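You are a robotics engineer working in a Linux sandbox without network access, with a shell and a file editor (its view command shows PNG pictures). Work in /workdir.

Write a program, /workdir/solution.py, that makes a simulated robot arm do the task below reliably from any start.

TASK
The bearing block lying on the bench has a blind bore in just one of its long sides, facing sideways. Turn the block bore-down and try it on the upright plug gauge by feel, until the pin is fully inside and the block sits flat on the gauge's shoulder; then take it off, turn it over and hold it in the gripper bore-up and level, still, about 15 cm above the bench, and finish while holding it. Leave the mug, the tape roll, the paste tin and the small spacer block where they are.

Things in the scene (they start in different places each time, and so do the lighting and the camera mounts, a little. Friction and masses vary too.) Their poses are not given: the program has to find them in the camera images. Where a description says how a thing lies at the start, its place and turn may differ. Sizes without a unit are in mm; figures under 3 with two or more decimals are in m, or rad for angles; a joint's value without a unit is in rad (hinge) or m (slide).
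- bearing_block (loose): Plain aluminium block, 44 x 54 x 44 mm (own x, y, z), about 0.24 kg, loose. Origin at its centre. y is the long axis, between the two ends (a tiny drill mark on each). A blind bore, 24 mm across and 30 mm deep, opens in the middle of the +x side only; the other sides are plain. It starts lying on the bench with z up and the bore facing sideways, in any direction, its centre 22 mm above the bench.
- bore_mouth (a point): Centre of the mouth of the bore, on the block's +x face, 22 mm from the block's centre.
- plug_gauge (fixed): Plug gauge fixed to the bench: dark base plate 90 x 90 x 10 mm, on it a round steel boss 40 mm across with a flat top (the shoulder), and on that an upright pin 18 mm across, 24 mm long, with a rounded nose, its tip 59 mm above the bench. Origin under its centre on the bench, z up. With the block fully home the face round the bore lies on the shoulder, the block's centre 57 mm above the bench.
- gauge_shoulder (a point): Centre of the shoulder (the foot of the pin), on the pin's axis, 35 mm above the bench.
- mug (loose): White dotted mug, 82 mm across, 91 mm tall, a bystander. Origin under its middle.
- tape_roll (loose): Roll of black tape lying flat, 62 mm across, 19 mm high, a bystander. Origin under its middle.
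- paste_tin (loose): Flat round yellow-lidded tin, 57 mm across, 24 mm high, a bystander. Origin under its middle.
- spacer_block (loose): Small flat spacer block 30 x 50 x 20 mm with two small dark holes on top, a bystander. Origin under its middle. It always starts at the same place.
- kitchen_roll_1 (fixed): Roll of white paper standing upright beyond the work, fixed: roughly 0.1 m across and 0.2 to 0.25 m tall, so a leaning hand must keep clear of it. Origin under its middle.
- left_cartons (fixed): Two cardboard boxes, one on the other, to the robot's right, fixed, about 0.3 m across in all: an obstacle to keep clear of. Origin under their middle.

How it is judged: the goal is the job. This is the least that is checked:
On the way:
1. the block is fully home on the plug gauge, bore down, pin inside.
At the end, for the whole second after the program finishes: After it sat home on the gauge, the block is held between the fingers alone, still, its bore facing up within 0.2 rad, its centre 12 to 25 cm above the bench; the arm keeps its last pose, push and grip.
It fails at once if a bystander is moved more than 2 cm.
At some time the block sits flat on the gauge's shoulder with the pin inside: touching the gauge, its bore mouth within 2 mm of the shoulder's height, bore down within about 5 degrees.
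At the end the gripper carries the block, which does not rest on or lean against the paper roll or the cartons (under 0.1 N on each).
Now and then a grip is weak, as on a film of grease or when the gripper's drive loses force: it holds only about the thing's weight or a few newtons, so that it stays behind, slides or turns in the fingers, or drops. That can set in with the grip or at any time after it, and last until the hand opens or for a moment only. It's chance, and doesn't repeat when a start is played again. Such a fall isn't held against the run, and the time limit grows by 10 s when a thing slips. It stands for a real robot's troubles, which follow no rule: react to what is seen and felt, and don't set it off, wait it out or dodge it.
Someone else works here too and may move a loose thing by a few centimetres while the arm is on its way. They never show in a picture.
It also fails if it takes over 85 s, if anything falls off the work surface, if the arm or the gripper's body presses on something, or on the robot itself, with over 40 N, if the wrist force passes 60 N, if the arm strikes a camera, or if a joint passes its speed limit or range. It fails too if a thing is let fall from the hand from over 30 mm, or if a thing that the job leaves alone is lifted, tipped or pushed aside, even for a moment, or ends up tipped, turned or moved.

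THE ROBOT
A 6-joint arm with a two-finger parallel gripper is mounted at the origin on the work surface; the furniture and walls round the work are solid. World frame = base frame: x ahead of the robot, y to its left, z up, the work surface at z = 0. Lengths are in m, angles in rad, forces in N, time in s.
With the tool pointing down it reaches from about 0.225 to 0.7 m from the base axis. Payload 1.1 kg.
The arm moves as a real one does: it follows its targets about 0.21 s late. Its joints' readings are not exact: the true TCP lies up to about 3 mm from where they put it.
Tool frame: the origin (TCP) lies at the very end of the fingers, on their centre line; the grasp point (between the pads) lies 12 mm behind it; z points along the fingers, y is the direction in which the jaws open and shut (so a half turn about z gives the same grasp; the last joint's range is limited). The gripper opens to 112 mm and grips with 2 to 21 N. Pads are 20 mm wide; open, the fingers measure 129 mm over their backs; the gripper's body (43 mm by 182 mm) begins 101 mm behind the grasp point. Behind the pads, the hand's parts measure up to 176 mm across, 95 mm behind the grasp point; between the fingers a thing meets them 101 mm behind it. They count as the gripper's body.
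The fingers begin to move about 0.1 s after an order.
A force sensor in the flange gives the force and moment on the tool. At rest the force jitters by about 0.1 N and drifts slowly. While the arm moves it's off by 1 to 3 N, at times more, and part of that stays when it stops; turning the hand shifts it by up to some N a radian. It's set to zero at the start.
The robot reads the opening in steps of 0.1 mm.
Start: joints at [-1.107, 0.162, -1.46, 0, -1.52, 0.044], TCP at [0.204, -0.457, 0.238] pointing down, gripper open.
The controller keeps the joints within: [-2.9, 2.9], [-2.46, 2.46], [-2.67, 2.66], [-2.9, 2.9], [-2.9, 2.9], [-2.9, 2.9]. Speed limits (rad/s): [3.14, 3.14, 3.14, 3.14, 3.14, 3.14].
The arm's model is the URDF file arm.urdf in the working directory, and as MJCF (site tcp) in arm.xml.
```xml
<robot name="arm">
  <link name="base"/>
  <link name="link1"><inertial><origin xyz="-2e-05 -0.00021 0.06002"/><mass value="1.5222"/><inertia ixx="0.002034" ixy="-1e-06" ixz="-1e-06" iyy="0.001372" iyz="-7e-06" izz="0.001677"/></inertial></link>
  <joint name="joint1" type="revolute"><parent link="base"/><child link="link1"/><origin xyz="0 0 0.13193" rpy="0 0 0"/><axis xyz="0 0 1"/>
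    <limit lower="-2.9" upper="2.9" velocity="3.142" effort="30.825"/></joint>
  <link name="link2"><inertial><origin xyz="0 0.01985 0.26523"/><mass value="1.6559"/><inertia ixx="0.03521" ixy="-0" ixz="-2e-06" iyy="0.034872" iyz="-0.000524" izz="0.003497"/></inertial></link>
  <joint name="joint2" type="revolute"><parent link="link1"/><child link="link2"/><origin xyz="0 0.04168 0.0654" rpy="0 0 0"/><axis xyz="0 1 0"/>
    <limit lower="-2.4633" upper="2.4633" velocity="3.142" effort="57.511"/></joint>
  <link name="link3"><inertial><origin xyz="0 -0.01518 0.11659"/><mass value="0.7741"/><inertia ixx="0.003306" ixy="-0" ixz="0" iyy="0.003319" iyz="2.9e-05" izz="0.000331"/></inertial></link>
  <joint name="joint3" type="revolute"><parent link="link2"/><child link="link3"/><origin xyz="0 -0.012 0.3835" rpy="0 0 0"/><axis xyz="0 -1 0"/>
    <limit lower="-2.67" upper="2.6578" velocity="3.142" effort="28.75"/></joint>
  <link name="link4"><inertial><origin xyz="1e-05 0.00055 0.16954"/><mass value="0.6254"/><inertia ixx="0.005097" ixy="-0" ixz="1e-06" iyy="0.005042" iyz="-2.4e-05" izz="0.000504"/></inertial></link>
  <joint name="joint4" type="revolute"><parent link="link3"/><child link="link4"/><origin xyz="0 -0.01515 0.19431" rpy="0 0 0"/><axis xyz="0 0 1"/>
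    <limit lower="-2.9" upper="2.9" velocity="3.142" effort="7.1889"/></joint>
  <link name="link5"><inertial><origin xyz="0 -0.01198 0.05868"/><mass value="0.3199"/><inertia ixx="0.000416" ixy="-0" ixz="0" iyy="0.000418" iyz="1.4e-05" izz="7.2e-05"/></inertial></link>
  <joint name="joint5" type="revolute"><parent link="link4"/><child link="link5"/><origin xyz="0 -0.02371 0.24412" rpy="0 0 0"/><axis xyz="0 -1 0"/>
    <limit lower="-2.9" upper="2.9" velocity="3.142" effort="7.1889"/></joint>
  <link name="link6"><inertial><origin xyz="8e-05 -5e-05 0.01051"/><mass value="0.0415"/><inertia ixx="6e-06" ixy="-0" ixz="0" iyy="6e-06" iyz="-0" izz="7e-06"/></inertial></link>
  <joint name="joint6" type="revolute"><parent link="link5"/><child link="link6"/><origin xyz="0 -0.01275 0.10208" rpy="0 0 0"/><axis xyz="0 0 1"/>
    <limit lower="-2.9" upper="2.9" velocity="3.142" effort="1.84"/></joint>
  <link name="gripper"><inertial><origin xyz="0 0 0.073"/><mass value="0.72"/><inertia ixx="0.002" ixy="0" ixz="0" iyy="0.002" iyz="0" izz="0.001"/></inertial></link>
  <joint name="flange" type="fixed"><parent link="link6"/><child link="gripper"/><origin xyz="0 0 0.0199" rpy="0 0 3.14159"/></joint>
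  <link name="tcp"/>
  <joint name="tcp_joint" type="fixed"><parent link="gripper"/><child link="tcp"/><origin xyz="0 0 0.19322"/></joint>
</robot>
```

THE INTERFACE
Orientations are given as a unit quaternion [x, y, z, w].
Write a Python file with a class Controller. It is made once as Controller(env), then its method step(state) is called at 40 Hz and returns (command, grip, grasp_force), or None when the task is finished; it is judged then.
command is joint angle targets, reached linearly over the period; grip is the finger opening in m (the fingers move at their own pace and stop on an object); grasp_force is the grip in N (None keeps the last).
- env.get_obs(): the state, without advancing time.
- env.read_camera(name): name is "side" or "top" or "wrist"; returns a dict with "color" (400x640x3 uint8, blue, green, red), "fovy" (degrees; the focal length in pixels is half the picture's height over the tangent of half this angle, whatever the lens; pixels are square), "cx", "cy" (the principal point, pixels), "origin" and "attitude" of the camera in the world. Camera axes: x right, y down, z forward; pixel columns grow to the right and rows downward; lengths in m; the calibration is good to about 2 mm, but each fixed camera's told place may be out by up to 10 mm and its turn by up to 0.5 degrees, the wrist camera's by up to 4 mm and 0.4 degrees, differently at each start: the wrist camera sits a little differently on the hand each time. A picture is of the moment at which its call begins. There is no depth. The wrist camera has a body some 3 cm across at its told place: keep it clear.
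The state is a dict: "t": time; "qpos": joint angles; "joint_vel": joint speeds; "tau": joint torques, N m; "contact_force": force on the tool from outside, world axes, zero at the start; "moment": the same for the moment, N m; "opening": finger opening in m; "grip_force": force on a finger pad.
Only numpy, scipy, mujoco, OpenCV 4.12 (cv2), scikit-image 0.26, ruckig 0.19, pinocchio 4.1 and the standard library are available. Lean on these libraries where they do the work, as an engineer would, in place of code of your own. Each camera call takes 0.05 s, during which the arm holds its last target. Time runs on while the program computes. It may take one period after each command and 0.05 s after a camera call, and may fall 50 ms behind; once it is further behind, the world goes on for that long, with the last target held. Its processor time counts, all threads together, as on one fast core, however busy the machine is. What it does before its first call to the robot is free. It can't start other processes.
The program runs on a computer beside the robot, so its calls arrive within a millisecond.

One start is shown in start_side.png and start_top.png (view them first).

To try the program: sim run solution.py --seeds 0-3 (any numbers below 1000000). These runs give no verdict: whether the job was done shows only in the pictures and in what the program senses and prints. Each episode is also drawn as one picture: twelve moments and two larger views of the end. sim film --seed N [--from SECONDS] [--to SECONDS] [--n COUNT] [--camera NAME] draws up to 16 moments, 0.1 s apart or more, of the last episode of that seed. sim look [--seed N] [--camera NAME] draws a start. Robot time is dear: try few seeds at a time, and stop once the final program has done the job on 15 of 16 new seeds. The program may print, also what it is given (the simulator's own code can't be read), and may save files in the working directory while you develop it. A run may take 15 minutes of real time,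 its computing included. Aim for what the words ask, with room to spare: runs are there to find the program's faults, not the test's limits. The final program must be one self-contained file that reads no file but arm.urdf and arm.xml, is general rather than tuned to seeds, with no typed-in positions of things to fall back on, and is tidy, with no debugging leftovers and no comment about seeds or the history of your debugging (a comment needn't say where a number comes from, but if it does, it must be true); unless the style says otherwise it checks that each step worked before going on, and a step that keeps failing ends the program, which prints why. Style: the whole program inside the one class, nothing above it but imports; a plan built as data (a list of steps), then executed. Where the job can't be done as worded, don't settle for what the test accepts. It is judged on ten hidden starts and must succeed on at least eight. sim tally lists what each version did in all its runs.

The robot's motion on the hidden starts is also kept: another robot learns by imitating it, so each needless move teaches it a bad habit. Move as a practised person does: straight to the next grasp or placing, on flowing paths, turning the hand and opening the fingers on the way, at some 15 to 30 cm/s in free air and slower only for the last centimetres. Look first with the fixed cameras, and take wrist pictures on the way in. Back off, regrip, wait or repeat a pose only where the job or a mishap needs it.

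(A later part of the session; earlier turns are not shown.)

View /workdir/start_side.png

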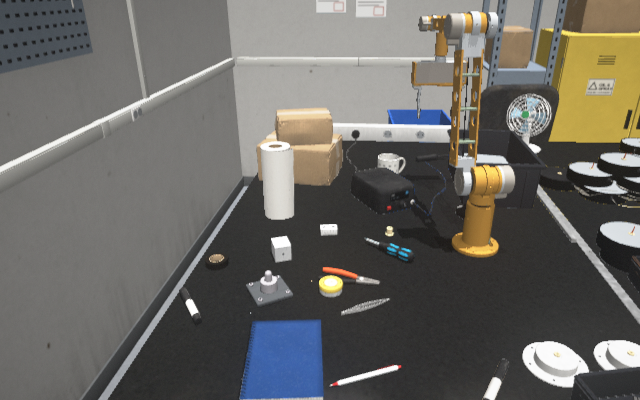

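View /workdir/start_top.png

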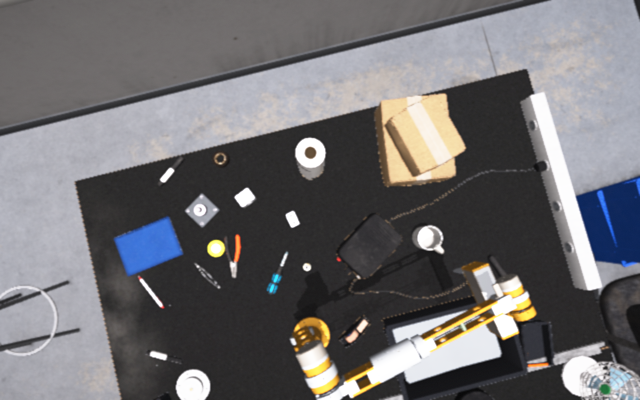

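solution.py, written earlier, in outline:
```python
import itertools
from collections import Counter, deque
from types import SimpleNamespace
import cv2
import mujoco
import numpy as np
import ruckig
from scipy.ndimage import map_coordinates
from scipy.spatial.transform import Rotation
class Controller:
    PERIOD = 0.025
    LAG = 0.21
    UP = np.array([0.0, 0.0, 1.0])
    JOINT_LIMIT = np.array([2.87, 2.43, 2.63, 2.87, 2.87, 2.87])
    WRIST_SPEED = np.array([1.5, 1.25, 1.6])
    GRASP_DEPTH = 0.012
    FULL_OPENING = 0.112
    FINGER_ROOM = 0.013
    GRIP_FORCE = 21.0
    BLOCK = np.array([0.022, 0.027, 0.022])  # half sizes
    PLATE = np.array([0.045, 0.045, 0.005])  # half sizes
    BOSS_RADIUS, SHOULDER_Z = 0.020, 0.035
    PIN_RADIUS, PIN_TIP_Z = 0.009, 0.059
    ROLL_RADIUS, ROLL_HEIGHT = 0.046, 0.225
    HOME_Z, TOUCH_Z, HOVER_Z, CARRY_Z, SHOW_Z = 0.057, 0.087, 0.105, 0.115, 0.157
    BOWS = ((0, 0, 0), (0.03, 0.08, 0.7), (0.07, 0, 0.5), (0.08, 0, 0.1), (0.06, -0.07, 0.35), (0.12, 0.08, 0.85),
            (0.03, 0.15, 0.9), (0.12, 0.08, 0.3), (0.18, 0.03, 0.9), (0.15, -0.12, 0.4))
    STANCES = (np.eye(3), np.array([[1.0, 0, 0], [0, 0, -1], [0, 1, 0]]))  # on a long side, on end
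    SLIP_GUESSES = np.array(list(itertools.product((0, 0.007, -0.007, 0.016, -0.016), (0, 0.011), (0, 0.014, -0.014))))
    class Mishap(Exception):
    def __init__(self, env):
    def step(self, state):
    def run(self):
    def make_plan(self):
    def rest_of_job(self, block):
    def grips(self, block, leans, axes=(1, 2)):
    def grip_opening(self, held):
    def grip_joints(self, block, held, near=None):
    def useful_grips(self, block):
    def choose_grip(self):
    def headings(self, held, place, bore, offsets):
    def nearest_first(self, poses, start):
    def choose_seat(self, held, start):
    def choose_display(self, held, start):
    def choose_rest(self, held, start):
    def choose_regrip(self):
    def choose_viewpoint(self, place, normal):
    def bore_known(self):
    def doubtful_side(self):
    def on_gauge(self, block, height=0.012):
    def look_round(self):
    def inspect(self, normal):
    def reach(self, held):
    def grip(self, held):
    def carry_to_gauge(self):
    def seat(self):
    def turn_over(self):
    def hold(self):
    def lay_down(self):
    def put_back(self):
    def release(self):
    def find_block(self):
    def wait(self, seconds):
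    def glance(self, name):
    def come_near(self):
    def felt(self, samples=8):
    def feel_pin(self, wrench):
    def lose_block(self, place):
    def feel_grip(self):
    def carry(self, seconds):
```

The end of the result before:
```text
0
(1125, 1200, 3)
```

```bash
cd /workdir && sim run solution.py --seeds 104-107
```

```text
seed 104: ran (13.73 s, 0.06 s of it while the program computed)
  peaks (forces smoothed over 0.04 s; joint_speed as a share of its limit): {'wrist_N': 8.99, 'joint_speed': 0.59}
  printed:
    12.4 s: the block went home on the gauge and is held bore-up.
seed 105: ran (13.86 s, 0.06 s of it while the program computed)
  peaks (forces smoothed over 0.04 s; joint_speed as a share of its limit): {'wrist_N': 9.5, 'joint_speed': 0.55}; upsets: ['bearing_block was moved 29 mm at 2.8 s']
  printed:
    12.5 s: the block went home on the gauge and is held bore-up.
seed 106: ran (19.7 s, 0.05 s of it while the program computed)
  peaks (forces smoothed over 0.04 s; joint_speed as a share of its limit): {'wrist_N': 9.48, 'joint_speed': 0.55}
  printed:
    18.4 s: the block went home on the gauge and is held bore-up.
seed 107: ran (19.56 s, 0.06 s of it while the program computed)
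  peaks (forces smoothed over 0.04 s; joint_speed as a share of its limit): {'wrist_N': 9.18, 'joint_speed': 0.56}
  printed:
    18.2 s: the block went home on the gauge and is held bore-up.
seed 104 drawn, picture: /workdir/pics/film_45_104.png
seed 105 drawn, picture: /workdir/pics/film_45_105.png
seed 106 drawn, picture: /workdir/pics/film_45_106.png
seed 107 drawn, picture: /workdir/pics/film_45_107.png
4 run
```

```bash
cd /workdir && sim run solution.py --seeds 108-111
```

View /workdir/pics/film_45_106.png

```text
seed 108: ran (19.9 s, 0.05 s of it while the program computed)
  peaks (forces smoothed over 0.04 s; joint_speed as a share of its limit): {'wrist_N': 9.38, 'joint_speed': 0.55}; upsets: ['bearing_block was moved 27 mm at 2.8 s']
  printed:
    6.2 s, carry_to_gauge: the block has slipped in the fingers
    18.6 s: the block went home on the gauge and is held bore-up.
seed 109: ran (14.16 s, 0.06 s of it while the program computed)
  peaks (forces smoothed over 0.04 s; joint_speed as a share of its limit): {'wrist_N': 8.63, 'joint_speed': 0.54}
  printed:
    12.8 s: the block went home on the gauge and is held bore-up.
seed 110: ran (14.12 s, 0.05 s of it while the program computed)
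  peaks (forces smoothed over 0.04 s; joint_speed as a share of its limit): {'wrist_N': 8.14, 'joint_speed': 0.55}
  printed:
    12.8 s: the block went home on the gauge and is held bore-up.
seed 111: ran (13.87 s, 0.05 s of it while the program computed)
  peaks (forces smoothed over 0.04 s; joint_speed as a share of its limit): {'wrist_N': 7.56, 'joint_speed': 0.54}
  printed:
    12.5 s: the block went home on the gauge and is held bore-up.
seed 108 drawn, picture: /workdir/pics/film_49_108.png
seed 109 drawn, picture: /workdir/pics/film_49_109.png
seed 110 drawn, picture: /workdir/pics/film_49_110.png
seed 111 drawn, picture: /workdir/pics/film_49_111.png
4 run
```

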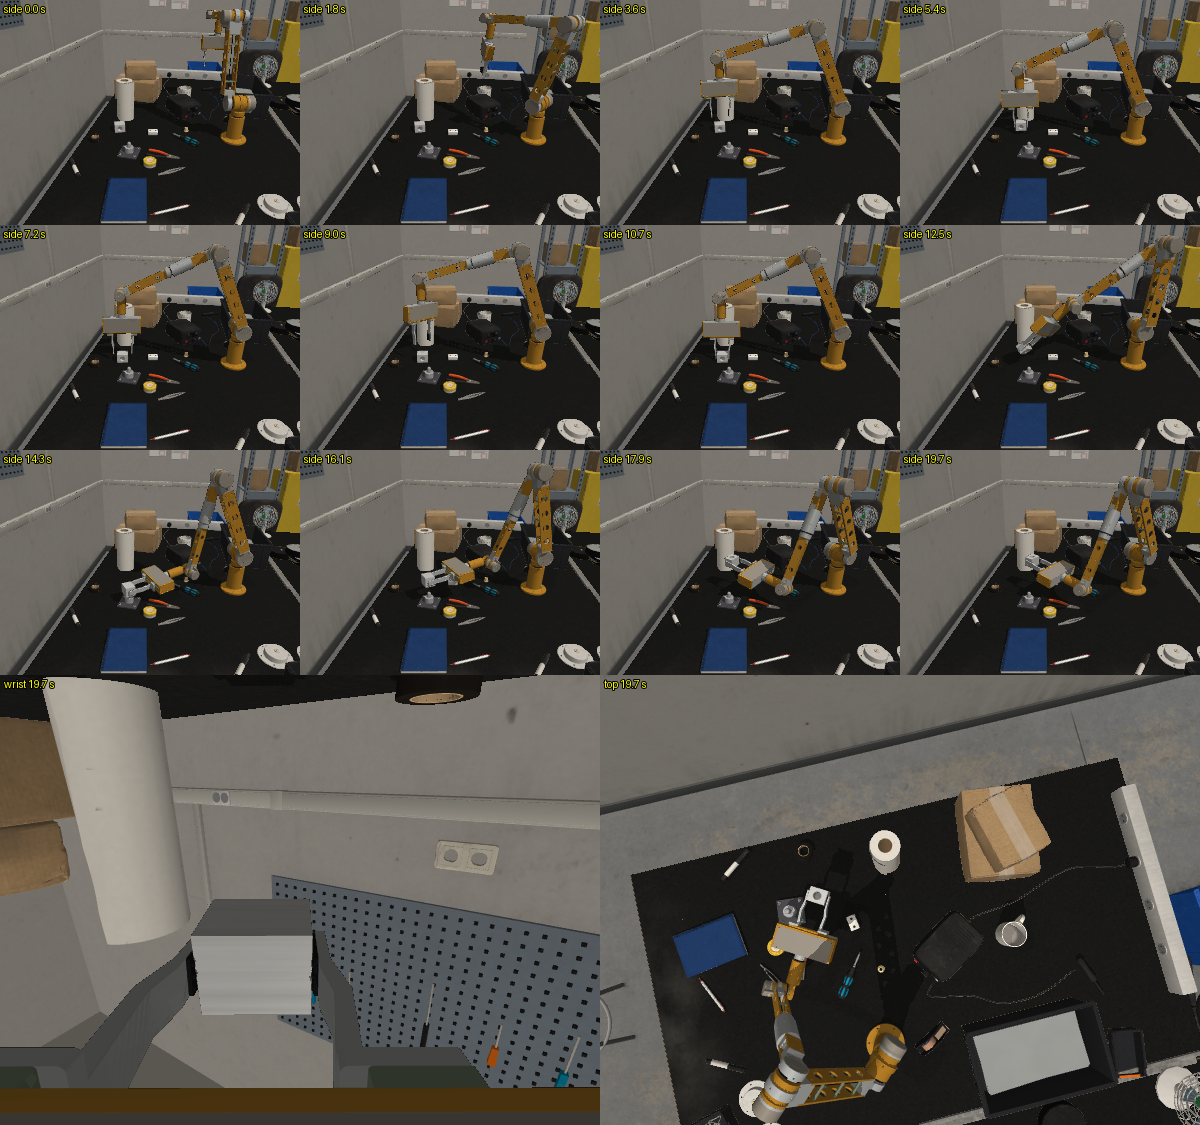

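```bash
cd /workdir && sim film --seed 108 --from 4.4 --to 8.9 --n 16 --camera wrist
```

View /workdir/pics/film_49_108.png

```text
picture: /workdir/pics/part_0_108.png
```

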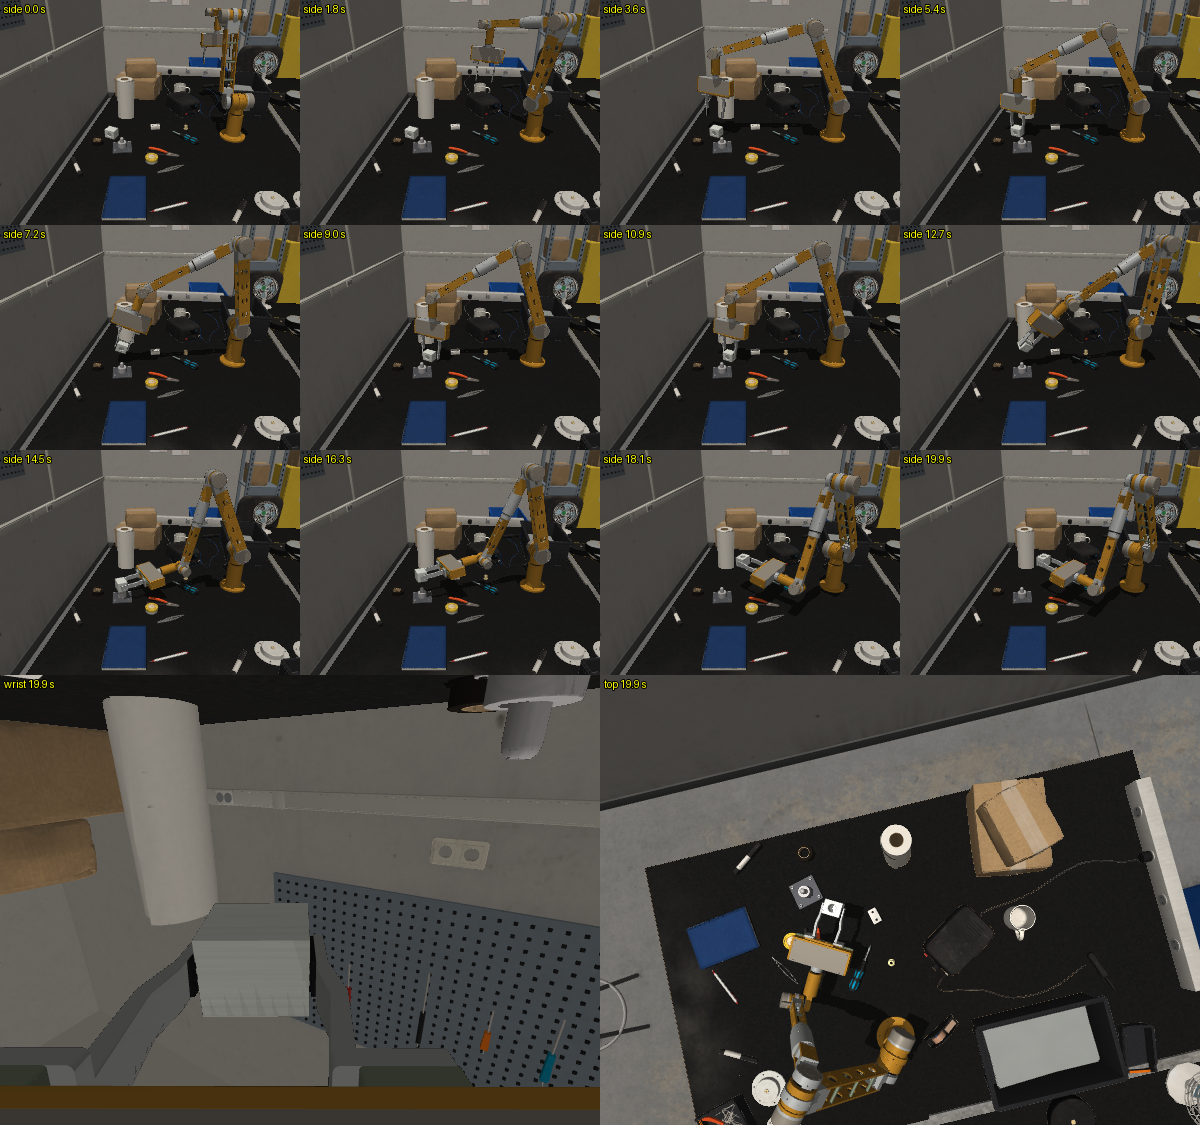

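View /workdir/pics/part_0_108.png

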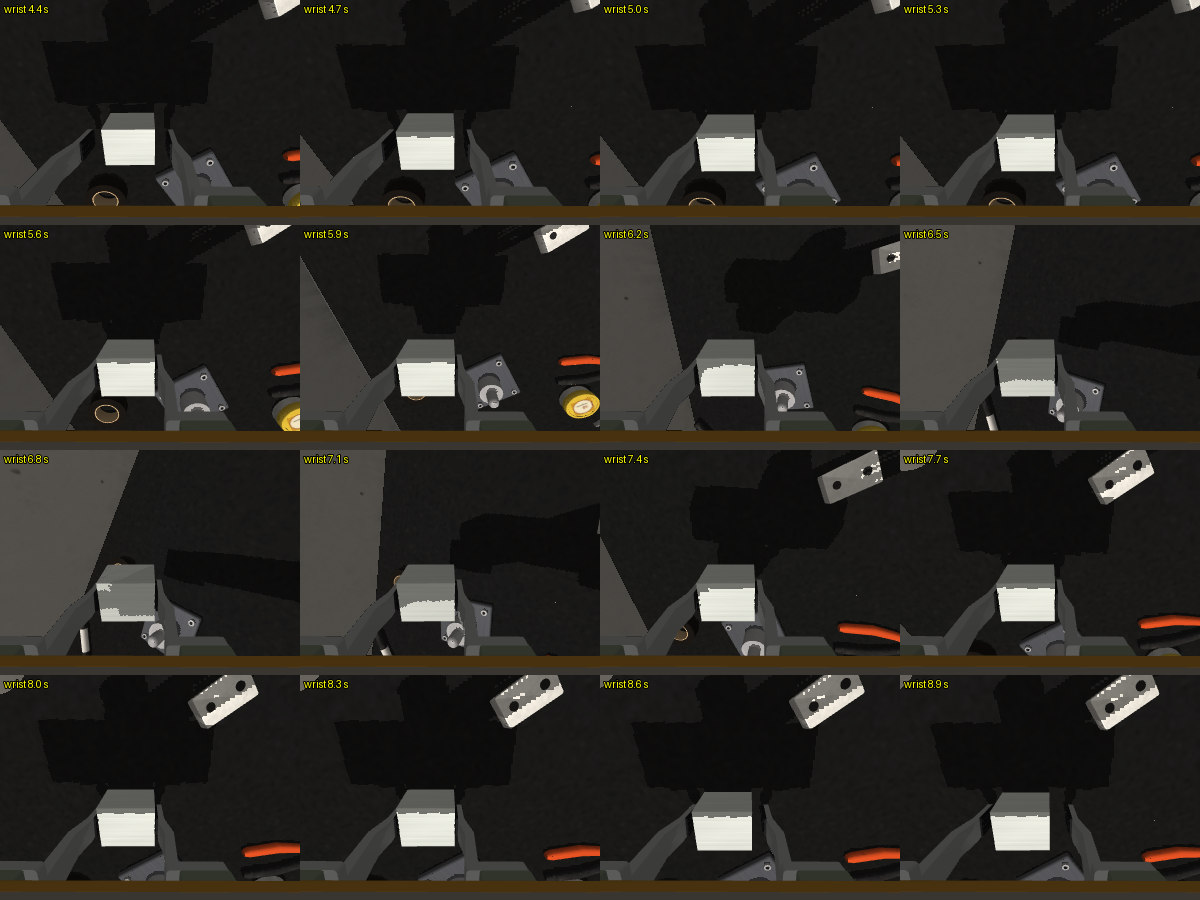

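```bash
cd /workdir && sim run dev.py --seeds 108 | grep -v "look_round'\|drawn"; ls *.py; cat show.py
```

```text
seed 108: ran (19.9 s, 0.05 s of it while the program computed)
  peaks (forces smoothed over 0.04 s; joint_speed as a share of its limit): {'wrist_N': 9.38, 'joint_speed': 0.55}; upsets: ['bearing_block was moved 27 mm at 2.8 s']
  printed:
    0.23 plan ['reach', 'grip', 'carry_to_gauge', 'seat', 'turn_over', 'hold'] 0.014s [    5. -1004.     0. -1000.] (array([0.572, 0.236, 0.022]), array([0.05, 1.  , 0.  ]))
    6.2 s, carry_to_gauge: the block has slipped in the fingers
    6.33 plan ['lay_down', 'release'] 0.000s [   10. -1008.   -12. -1000.] None
    8.65 plan ['reach', 'grip', 'carry_to_gauge', 'seat', 'turn_over', 'hold'] 0.013s [   10. -1008.   -12. -1000.] (array([0.493, 0.185, 0.022]), array([0.09, 1.  , 0.  ]))
    18.6 s: the block went home on the gauge and is held bore-up.
    saved 33 slow [(0.1, 0.1), (5.0, 0.07)] mount [ 3.6 -0.8 -2.3] gw 1.1
    inhand - - -1,3,5 1,-1,-5
    look_round@0.1 reach@0.2 grip@4.5 carry_to_gauge@5.0 @6.2 lay_down@6.3 release@8.3 reach@8.7 grip@10.5 carry_to_gauge@10.9 seat@13.6 turn_over@15.2 hold@17.9 @18.6
    seat z 56.4 side force on pin 1.0
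1 run
carrytest.py
dbg.py
dev.py
e.py
ed.py
explore.py
faces.py
fault.py
gaugetest.py
grab.py
hands.py
kin.py
lat.py
midtest.py
mom.py
nomtest.py
plantest.py
plot.py
rectest.py
show.py
solution.py
trace.py
vt.py
vtest.py
from kin import *
import sys
P,L=pickle.load(open(f'data/run{sys.argv[1]}.pkl','rb'));a,b=float(sys.argv[2]),float(sys.argv[3])
P=[p for p in P if a<=p['obs']['t']<=b and p['name']=='wrist'];P=P[::-(-len(P)//12)]
t=[p['color'].copy() for p in P]
for p,x in zip(P,t): cv2.putText(x,f"{p['obs']['t']:.2f}",(5,25),0,.8,(0,0,255),2)
t+=[t[0]*0]*(-len(t)%3)
cv2.imwrite(sys.argv[4] if len(sys.argv)>4 else '/tmp/t.png',np.vstack([np.hstack(t[i:i+3]) for i in range(0,len(t),3)]))
```

```bash
cd /workdir && cat carrytest.py vt.py; cat > ih.py <<'E'
import pickle,sys,numpy as np,cv2,importlib
from solution import Controller
def load(r):
    P,L=pickle.load(open(f'data/run{r}.pkl','rb'))
    class E:
        cur=P[0]
        def get_obs(e): return e.cur['obs']
        def read_camera(e,n): return e.cur
    e=E();c=Controller(e);return P,L,e,c
if __name__=='__main__':
    P,L,e,c=load(33);tiles=[]
    for p in P:
        if p['name']=='wrist' and p['held'] is not None and p['obs']['t']<7.6:
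            e.cur=p;c.mount_error=p['me'];v=c.picture('wrist');h=p['held']
            if not tiles: h0=h
            x=c.locate_in_hand(v,h0);print(p['obs']['t'],x)
            im=cv2.resize(v.color[190:330,170:370],None,fx=3,fy=3,interpolation=0)
            for hh,col in ((h0,(0,255,0)),)+(() if x is None else ((c.slipped(h0,x),(0,0,255)),)):
                pose=c.compose(v.hand,hh);px=c.project(v,c.transform(pose,c.block_outline(v,pose,True)[:,0]))
                for u in (px-[170,190]+.5)*3: cv2.circle(im,tuple(u.astype(int)),2,col,-1)
            tiles.append(im)
    tiles=tiles[:6];tiles+=[tiles[0]*0]*(-len(tiles)%2)
    cv2.imwrite('/tmp/t.png',np.vstack([np.hstack(tiles[i:i+2]) for i in range(0,len(tiles),2)]))
E
python ih.py
```

View /tmp/t.png

```text
from vt import *
import sys
C=make();T=[]
for k in sys.argv[1:]:
  P,L=pickle.load(open(f'data/run{k}.pkl','rb'));G=P[-1]['gauge'];print('final gauge',G[0])
  for p in P[3:]:
    if p['name']!='wrist':continue
    C.mount_error=p['me'];v=pic(C,p,p['name']);o=f"{p['obs']['t']:.2f} "
    if p['held'] is not None:
      held=p['held'];t=time.time()
      place=lambda x: C.compose(v.hand, (held[0] + [x[0], 0, x[1]], C.turn([0, x[2] / 0.03, 0]) @ held[1]))
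      x,sh=C.fit_edges(v, lambda pose: C.block_outline(v, pose, True), place, 3, (8, 4, 2, 2),signed=False, masked=False)
      o+=f"hand {(x[:2]*1e3).round(1)} {np.degrees(x[2]/.03):.1f} {sh:.2f} "
      C.paint(v.hidden, C.project(v, C.transform(C.compose(v.hand, held), C.corners(C.BLOCK + 0.002))), 1)
    elif p['block'] is not None:
      t=time.time();b,sh=C.locate_block(v,C.spun(p['block'],np.arange(-5,6)*.25),.075);C.dbg=[];C.face_evidence(v,b);o+=f"blk {sh:.2f} {time.time()-t:.3f}s {C.dbg} "
    g=(G[0]+[.012,.01,0],G[1]);vis=C.in_sight(v,C.transform(g,C.gauge_rims[:,0])).mean()
    if vis>.2:
      g,sc,sh=C.locate_gauge(v,[g],.03);o+=f"gauge vis {vis:.2f} sh {sh:.2f} ncc {sc:.2f} {((g[0]-G[0])[:2]*1e3).round(1)}"
      if len(T)<24 and vis>.3:
        u=C.project(v,G[0]+[0,0,.02]);T.append(cv2.getRectSubPix(draw(C,v,g,C.gauge_rims,2),(320,320),tuple(u*2)));cv2.putText(T[-1],o[:5],(2,15),0,.6,(0,255,0))
    print(o)
T+=[T[0]*0]*(-len(T)%6);cv2.imwrite('/tmp/t.png',np.vstack([np.hstack(T[i:i+6]) for i in range(0,len(T),6)]))
from kin import *
import time
exec(open('parts/1_head.py').read()+open('parts/3_vision.py').read().replace('#DBG ',''))
class Env:
    def get_obs(s): return s.c.get('obs',{'opening':.1})
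    def read_camera(s,n): return s.c
def make():
    C=Controller.__new__(Controller);C.env=Env();C.dbg=[]
    C.dither=np.indices((900,900)).sum(0).astype('float32')%2*.3;C.mount_error=np.zeros(3);C.mount_share=0;C.gauge_rims=C.gauge_outline()
    D=pickle.load(open('data/start0.pkl','rb'));p,R=fk(D['obs']['qpos']);w=D['wrist']
    C.mount=C.compose(C.invert((p-.012*R[:,2],R)),(w['origin'],Rot.from_quat(w['attitude']).as_matrix()))
    C.jacobian=lambda q:(None,np.zeros((6,6)))
    return C
def pic(C,c,n): C.env.c=c;return C.picture(n)
def draw(C,v,pose,rows,z=1,im=None):
    im=cv2.resize(v.color,None,fx=z,fy=z) if im is None else im
    for u in C.project(v,C.transform(pose,rows[:,0])): cv2.circle(im,tuple(((u+.5)*z-.5).round().astype(int).tolist()),1,(0,0,255),-1)
    return im
4.975 None
5.4 None
5.825 [-0.00057378  0.00315855  0.00245658]
6.25 [ 0.00030684  0.00195572 -0.00014551]
6.75 [ 0.00028611  0.00181932 -0.00035785]
7.175 [ 0.00031103  0.00194854 -0.00017238]
7.3 [ 0.00029947  0.00194993 -0.00019557]
```

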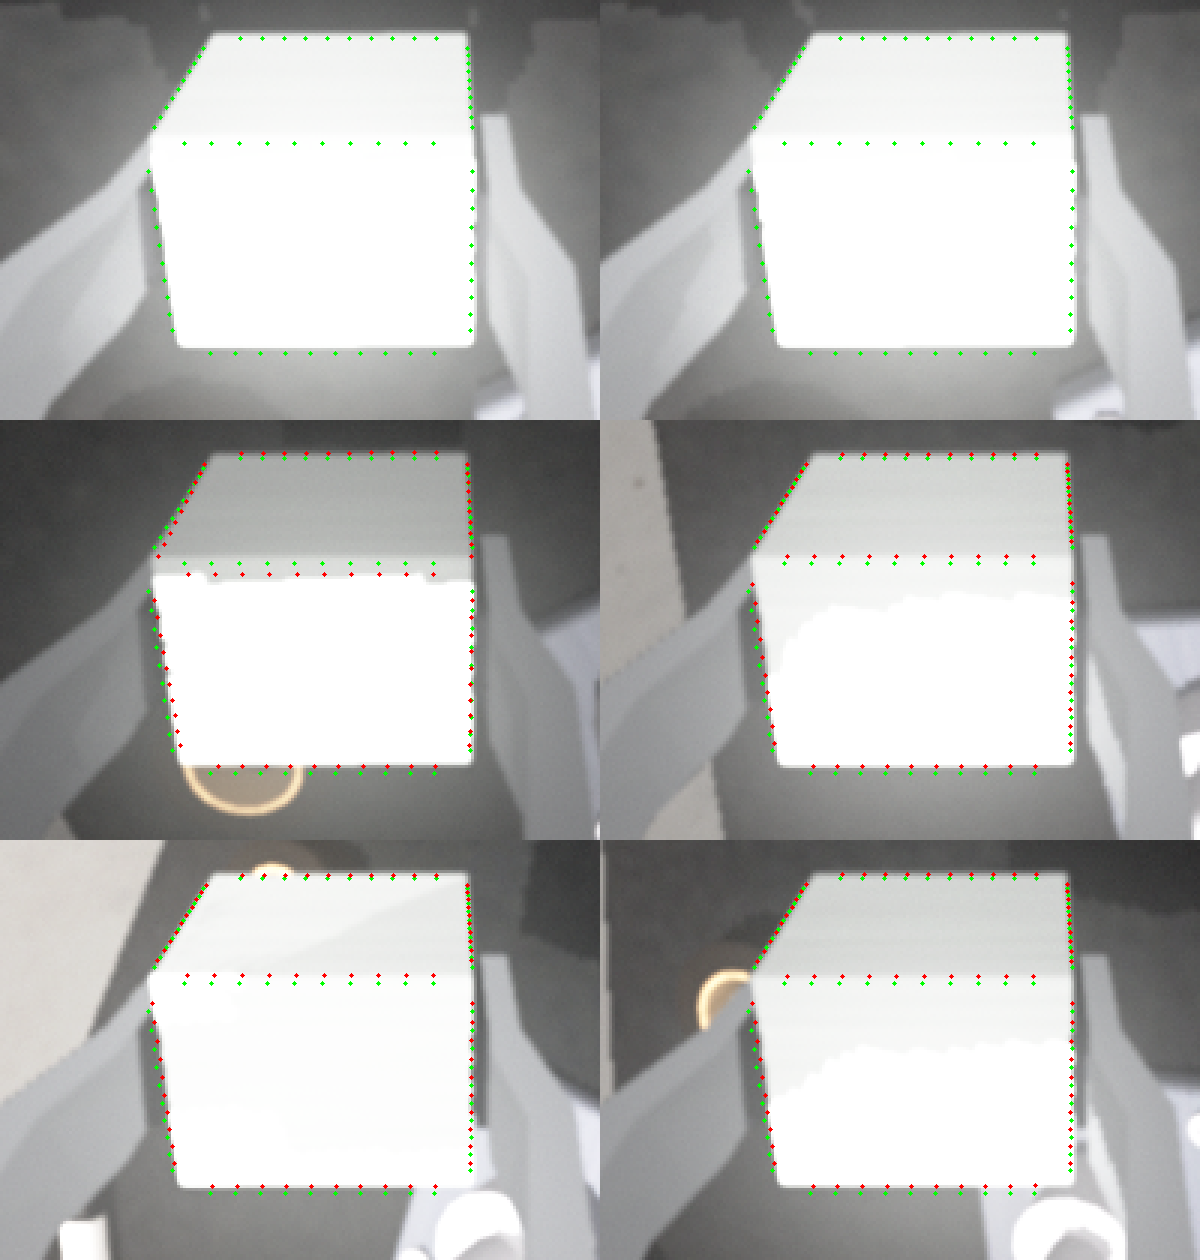

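```bash
cd /workdir && cat > ih2.py <<'E'
from ih import *
for r in list(range(8,34)):
    P,L,e,c=load(r);out=[];h0=None;last=-9
    for p in P:
        if p['name']!='wrist':continue
        if p.get('held') is None: h0=None;continue
        e.cur=p;c.mount_error=p['me'];v=c.picture('wrist')
        if h0 is None: h0=p['held'];out.append('|')
        col=v.color.astype(np.float32)
        x=c.locate_in_hand(v,h0)
        s=np.zeros(3) if x is None else x
        y,sh=c.fit_edges(v,lambda pose:c.block_outline(v,pose),lambda x:c.compose(v.hand,c.slipped(h0,s+x)),3,(4,3,2) if x is not None else (6,3,2),col,masked=False)
        y=y+s
        out.append(('-' if x is None else '%.1f'%np.degrees(x[2]/.03))+'/%.1f(%d)'%(np.degrees(y[2]/.03),sh*100))
    print(r,' '.join(out))
E
python ih2.py
```

```text
8 | -0.4/0.4(100) -0.4/0.4(100) -0.3/0.5(100) -0.7/-0.1(100) -0.3/-0.3(100) -0.1/-0.1(100) 1.3/-0.3(100) 1.1/-0.4(93) 0.8/-0.8(98) 1.0/-0.6(96) 1.1/-0.8(98) 1.0/-0.4(100) 0.8/0.9(85) 0.3/-1.4(98) 0.4/-0.6(96) 0.4/-0.8(95)
9 | -0.1/0.3(100) -0.0/0.3(100) -0.0/0.4(100) -0.0/0.3(100) 0.2/0.0(100) -/0.2(91) -0.7/-0.7(100) -0.2/-1.2(98) -0.1/-1.3(98) 0.3/-1.3(98) -0.0/-0.4(96) -0.3/-0.5(88) -/-3.3(65) 0.7/-0.9(100) 0.4/-0.1(81) 0.6/-1.0(80)
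10 
11 | -/-0.1(85) -/0.0(85) 0.2/0.7(100) -0.1/0.5(100) -0.6/-0.4(100) -0.9/-0.5(100) 0.0/-0.8(100) -0.6/-0.3(100) -0.2/0.0(100) | 0.4/0.4(100) 0.5/0.4(100) 0.4/0.2(100) -0.1/0.3(100) -0.3/-0.1(100) -0.3/0.1(96) 1.5/0.0(93) 1.5/-0.2(95) 1.6/0.3(85) 1.8/0.5(95) 1.4/0.1(98) 1.5/0.5(98) -/0.2(68) 0.1/-1.2(80) 0.0/-2.1(91) -0.1/-1.2(85)
12 | -0.7/0.3(100) -0.9/0.5(100) -0.5/0.2(100) -0.2/0.3(100) | -0.4/1.0(100) -0.4/1.1(100) -0.4/1.1(93) -0.4/0.8(98) -0.6/0.3(100) 0.2/0.2(100) 0.5/0.4(100) 0.7/0.3(100) 0.7/-0.2(96) 0.9/0.1(100) 0.8/0.7(100) 0.5/0.6(100) -/-0.8(70) -0.4/-0.6(95) -0.2/-1.0(91) -0.5/-0.9(88)
13 | -/-5.9(80) -5.8/-6.7(75) -4.8/-3.0(100) -4.7/-2.9(100) | -0.4/1.5(98) -0.5/1.7(96) -0.5/1.8(98) -0.3/1.3(100) -0.4/1.2(98) -0.0/0.7(100) 0.8/0.5(93) 1.4/0.8(95) 0.8/0.3(91) 1.2/1.1(96) 1.1/1.6(96) 1.2/1.8(93) 0.6/0.6(100) -0.1/0.2(78) -0.2/-0.2(95) -0.3/-1.0(100)
14 | -0.5/1.0(100) -0.3/1.3(100) -/-6.4(8) -/-12.3(8) | -0.5/1.1(100) -0.6/0.9(100) -0.4/1.0(100) -0.6/1.2(100) -0.7/0.3(100) -0.3/0.6(100) 0.3/0.3(100) 0.5/-0.2(98) 0.5/0.0(98) 0.6/0.0(100) 0.5/0.7(98) 0.3/0.3(100) -/1.0(55) 0.1/-1.3(98) -0.1/0.7(95) 0.4/0.7(91)
15 | -1.1/0.5(100) -1.1/0.4(100) -1.1/0.5(100) -1.0/0.6(100) -0.6/-0.7(100) -0.7/-0.4(100) -0.9/0.7(100) -1.0/0.3(100) | -1.0/0.7(100) -1.1/0.7(100) -1.0/0.7(100) -0.9/0.4(100) -0.7/0.3(100) -0.7/-0.3(100) -0.1/-0.2(100) 0.5/-0.2(100) 0.4/-0.3(100) 0.6/-0.2(96) 0.5/-0.3(98) 0.6/-0.0(98) -/0.0(55) -0.4/0.1(90) -0.3/-0.2(80) -0.4/-0.2(81)
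16 | -0.5/1.2(98) -0.5/1.0(98) -0.1/0.7(100) -0.1/0.8(100) -0.8/0.4(100) 0.1/0.5(96) 0.8/0.4(98) 0.8/-0.1(96) 0.6/0.7(91) -/1.0(43) | 1.1/-1.1(91) 1.1/-0.9(95) 25.1/25.2(96) 31.5/20.2(100) 20.3/20.3(100) 19.9/20.4(100) 19.3/20.0(93)
17 | -0.4/1.4(96) -0.3/0.9(100) -0.3/0.8(100) -0.4/0.7(100) -0.8/0.3(100) 0.2/0.2(96) 0.8/-0.2(98) 0.6/-0.6(100) 0.3/-0.5(91) -/0.1(28) 0.5/0.9(96) 0.1/0.5(95) | 0.5/-0.2(91) 0.9/0.6(93) | 0.4/-0.1(93) 0.7/0.0(93) | 0.8/-0.0(91) 0.7/0.2(96) 0.7/0.5(98) 0.7/0.4(83) -/-1.0(45) -0.3/0.6(98) -0.3/-1.1(96) -0.3/-0.6(95)
18 | -0.6/0.7(98) -0.7/0.9(98) -0.3/0.9(98) -0.5/1.0(98) | 0.1/1.9(100) 0.1/1.7(100) 0.2/2.2(98) -0.5/1.3(96) -0.4/0.9(100) 0.9/0.9(100) 0.4/0.6(100) 0.4/0.1(98) 0.4/0.9(96) 0.2/0.1(100) | 0.4/0.6(90) 0.2/0.2(90) 0.4/0.7(90) 0.2/1.1(93) 0.3/-0.1(88) 0.5/2.2(88) 0.0/1.5(91) -0.6/0.6(85) -0.5/0.6(88)
19 | -0.7/1.0(98) -0.5/1.1(98) -0.4/1.0(98) -0.1/0.4(100) -0.0/0.7(96) -/3.6(28)
20 | -0.3/2.0(96) -0.3/2.1(96) -0.1/1.9(98) -0.4/1.5(100) -0.1/0.8(98) -0.1/1.7(93) 0.3/0.4(100) 1.1/0.5(100) 0.9/0.6(100) 0.9/0.4(96) 1.1/0.1(100) 0.6/1.0(96) 0.7/-0.2(98) -0.5/-1.4(75) 0.6/0.3(98) -/-0.1(28) 7.0/7.3(78) 6.1/7.1(86) 5.7/7.2(83) 6.4/7.5(86) 6.3/7.0(96) 6.2/7.1(96) | -0.4/1.2(96) -0.4/1.3(96) -0.4/1.2(95) -0.4/1.4(95) -0.4/0.7(100) 0.7/0.7(96) -0.3/1.3(96) -0.1/1.1(98) -0.1/-0.5(96) -0.0/-0.5(98)
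21 | -0.5/1.2(98) -0.6/1.1(98) -0.6/1.0(98) -0.1/0.4(100) -0.7/0.7(96) -/3.5(25) | -1.7/-2.2(91) -1.8/-1.3(98) -2.2/-1.3(100) | -0.1/2.2(98) -0.1/2.0(98) -0.0/2.2(98) 1.6/0.9(100) 1.2/1.1(100) -/0.6(91) 0.8/-0.1(98) 0.7/0.2(96) 0.5/0.3(96) 0.7/0.4(100) 0.5/0.6(96) 0.4/0.4(91) 0.0/-0.1(93) -0.1/0.8(98) -0.2/1.0(95) -0.3/0.7(96)
22 | -0.6/1.2(100) -0.4/1.0(100) -0.2/1.0(100) -0.3/0.5(100) 2.8/0.2(100) -/0.7(90) 0.9/0.7(100) 1.2/-0.1(96) 1.1/-0.1(90) 1.1/0.1(95) 1.0/0.5(98) 1.0/0.7(93) -/0.2(73) -/11.4(30) | -0.5/0.7(100) -0.6/0.5(98) -0.6/1.1(96) -0.1/0.3(100) -0.4/1.0(95) -0.5/1.2(96) -0.0/1.1(96) 0.4/1.4(100) -0.5/-0.9(85)
23 | 0.0/1.1(100) -0.1/0.6(100) -0.1/0.7(100) -0.1/0.7(96) -1.1/2.2(95) 0.9/1.0(98) 1.7/0.5(100) 1.9/0.7(100) 1.9/0.6(98) 1.9/0.8(100) 1.7/0.9(100) 1.4/1.3(93) 0.2/-1.1(98) -/1.0(55)
24 | -0.7/0.2(100) -0.5/0.3(100) -1.3/0.4(100) -1.4/0.3(100) | -0.1/0.4(100) -0.0/0.5(100) 0.1/0.5(100) 0.3/0.4(100) -1.1/0.3(96) 0.2/0.1(100) -/0.8(75) -0.5/-1.3(90) -1.3/-1.3(98) -1.1/-1.1(96) -0.3/-0.3(100) -0.3/-0.4(93) 0.1/0.3(96) -/3.0(51) -/-12.7(18) -/1.5(33) -/-27.0(47) -/-6.8(30) -/17.7(26) -/15.7(25) -/17.7(16) | -0.2/0.2(100) -0.4/-0.3(100) -0.5/-0.0(100) -0.7/0.1(98) -0.2/0.6(100) -0.5/0.3(98) -0.3/-1.1(81) -0.8/-1.0(100) -0.2/-2.0(85) -0.4/-4.7(85)
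25 | -0.1/1.0(100) -0.2/1.0(100) -0.1/1.1(100) -0.1/0.9(96) -0.8/1.2(95) 0.9/0.9(98) 1.4/0.0(98) 1.5/0.0(100) 1.5/-0.3(100) 1.7/-0.1(100) 1.4/0.3(100) 1.1/0.5(93) 0.7/0.4(93) 0.4/1.5(93) 0.2/0.1(95) 0.2/0.5(93)
26 | 1.6/1.1(96) 1.5/1.2(96) 2.3/1.1(96) 0.8/0.9(96) 0.8/1.1(100) 0.8/0.8(100) 0.8/0.7(100) 0.9/0.9(98) 0.8/1.0(95) 0.8/1.0(96) 0.9/0.5(91) 0.8/1.3(100) -0.1/1.0(95) -0.4/-0.5(98) -0.5/0.2(95) -0.5/0.4(98)
27 | 0.2/2.6(96) 0.2/2.6(95) 0.2/2.7(96) -0.7/1.7(98) 0.6/1.7(100) -/1.4(91) 1.6/1.9(96) 1.6/0.6(100) 1.4/0.7(95) 1.6/1.5(95) 1.5/1.7(96) 1.7/1.3(93) -0.3/1.0(91) -0.2/0.6(98) -0.2/0.6(96) -0.3/0.1(98)
28 | -0.1/-0.8(98) -0.1/-0.8(98) -0.0/-0.7(98) | 0.1/1.0(100) 0.1/0.9(100) -0.0/0.9(100) 0.1/0.9(100) 0.8/1.3(100) 1.1/1.3(100) 1.0/1.3(100) 1.0/0.3(96) 0.6/-0.4(98) 0.7/-0.3(95) 0.6/0.4(96) 0.9/1.0(96) -0.3/0.3(85) 0.2/1.8(100) 0.3/0.2(80) 0.2/0.2(80)
29 | 2.9/1.3(96) 1.9/1.0(98) 0.9/0.8(100) 0.0/1.1(96) 1.0/2.5(98) 0.8/0.6(98) 0.5/-0.0(100) 0.6/-0.5(96) 0.5/-0.5(100) 0.7/-0.4(98) 0.7/-0.5(100) 0.5/-0.1(95) 0.7/-0.7(96) 0.4/0.6(100) 0.3/-0.9(96) -0.7/-3.7(86) 0.3/-0.2(85) -/0.2(60) -/-0.3(61)
30 | 0.3/2.9(95) 0.2/2.7(91) 0.3/1.8(100) -0.6/1.8(98) 1.4/1.5(100) 1.5/1.8(91) 1.6/2.2(100) 1.7/0.6(100) 1.5/1.1(100) 1.6/1.7(100) 1.6/1.8(100) 1.4/1.1(95) 1.6/1.1(98) 1.5/1.9(95) 1.6/1.3(96) -0.4/0.8(93) -0.2/1.0(96) -0.2/0.5(98)
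31 | -0.1/0.9(100) -0.1/1.1(100) -0.2/0.9(100) 0.0/0.9(96) -0.5/1.8(98) 0.6/0.6(100) 1.6/0.0(100) 1.6/0.2(100) 1.5/-0.0(100) 1.7/0.2(100) 1.4/0.4(100) 0.9/0.2(86) 0.7/1.6(93) -/-0.0(28) | -0.2/-1.2(98) -0.3/-1.3(96) -0.9/-1.9(88) -0.5/-2.0(95) -0.6/-0.4(95) 1.1/-1.5(88) 1.0/-1.3(96)
32 | -0.3/0.9(100) -0.2/0.9(100) -0.1/0.8(100) -0.2/1.4(100) -0.8/0.6(100) 0.8/0.7(96) 1.2/0.5(100) 1.1/0.3(100) 1.2/0.5(100) 1.1/0.5(100) 1.2/0.5(100) 1.2/0.7(100) 1.0/1.6(100) 0.6/1.2(88) -0.4/0.3(96) -0.5/0.2(93) -0.6/-0.6(93)
33 | -/2.1(90) -/1.8(90) 4.7/0.9(100) -0.3/1.1(96) -0.7/1.9(95) -0.3/1.2(93) -0.4/1.2(93) | -0.4/1.2(100) -0.3/1.5(98) 6.4/0.9(100) -0.2/1.7(93) -0.7/1.3(96) 0.8/0.9(98) 1.3/1.2(93) 1.5/1.0(96) 1.3/0.8(100) 1.7/0.8(100) 1.4/1.3(100) 0.7/0.6(98) -0.3/0.4(90) 0.0/0.5(95) 0.2/0.8(80)
```

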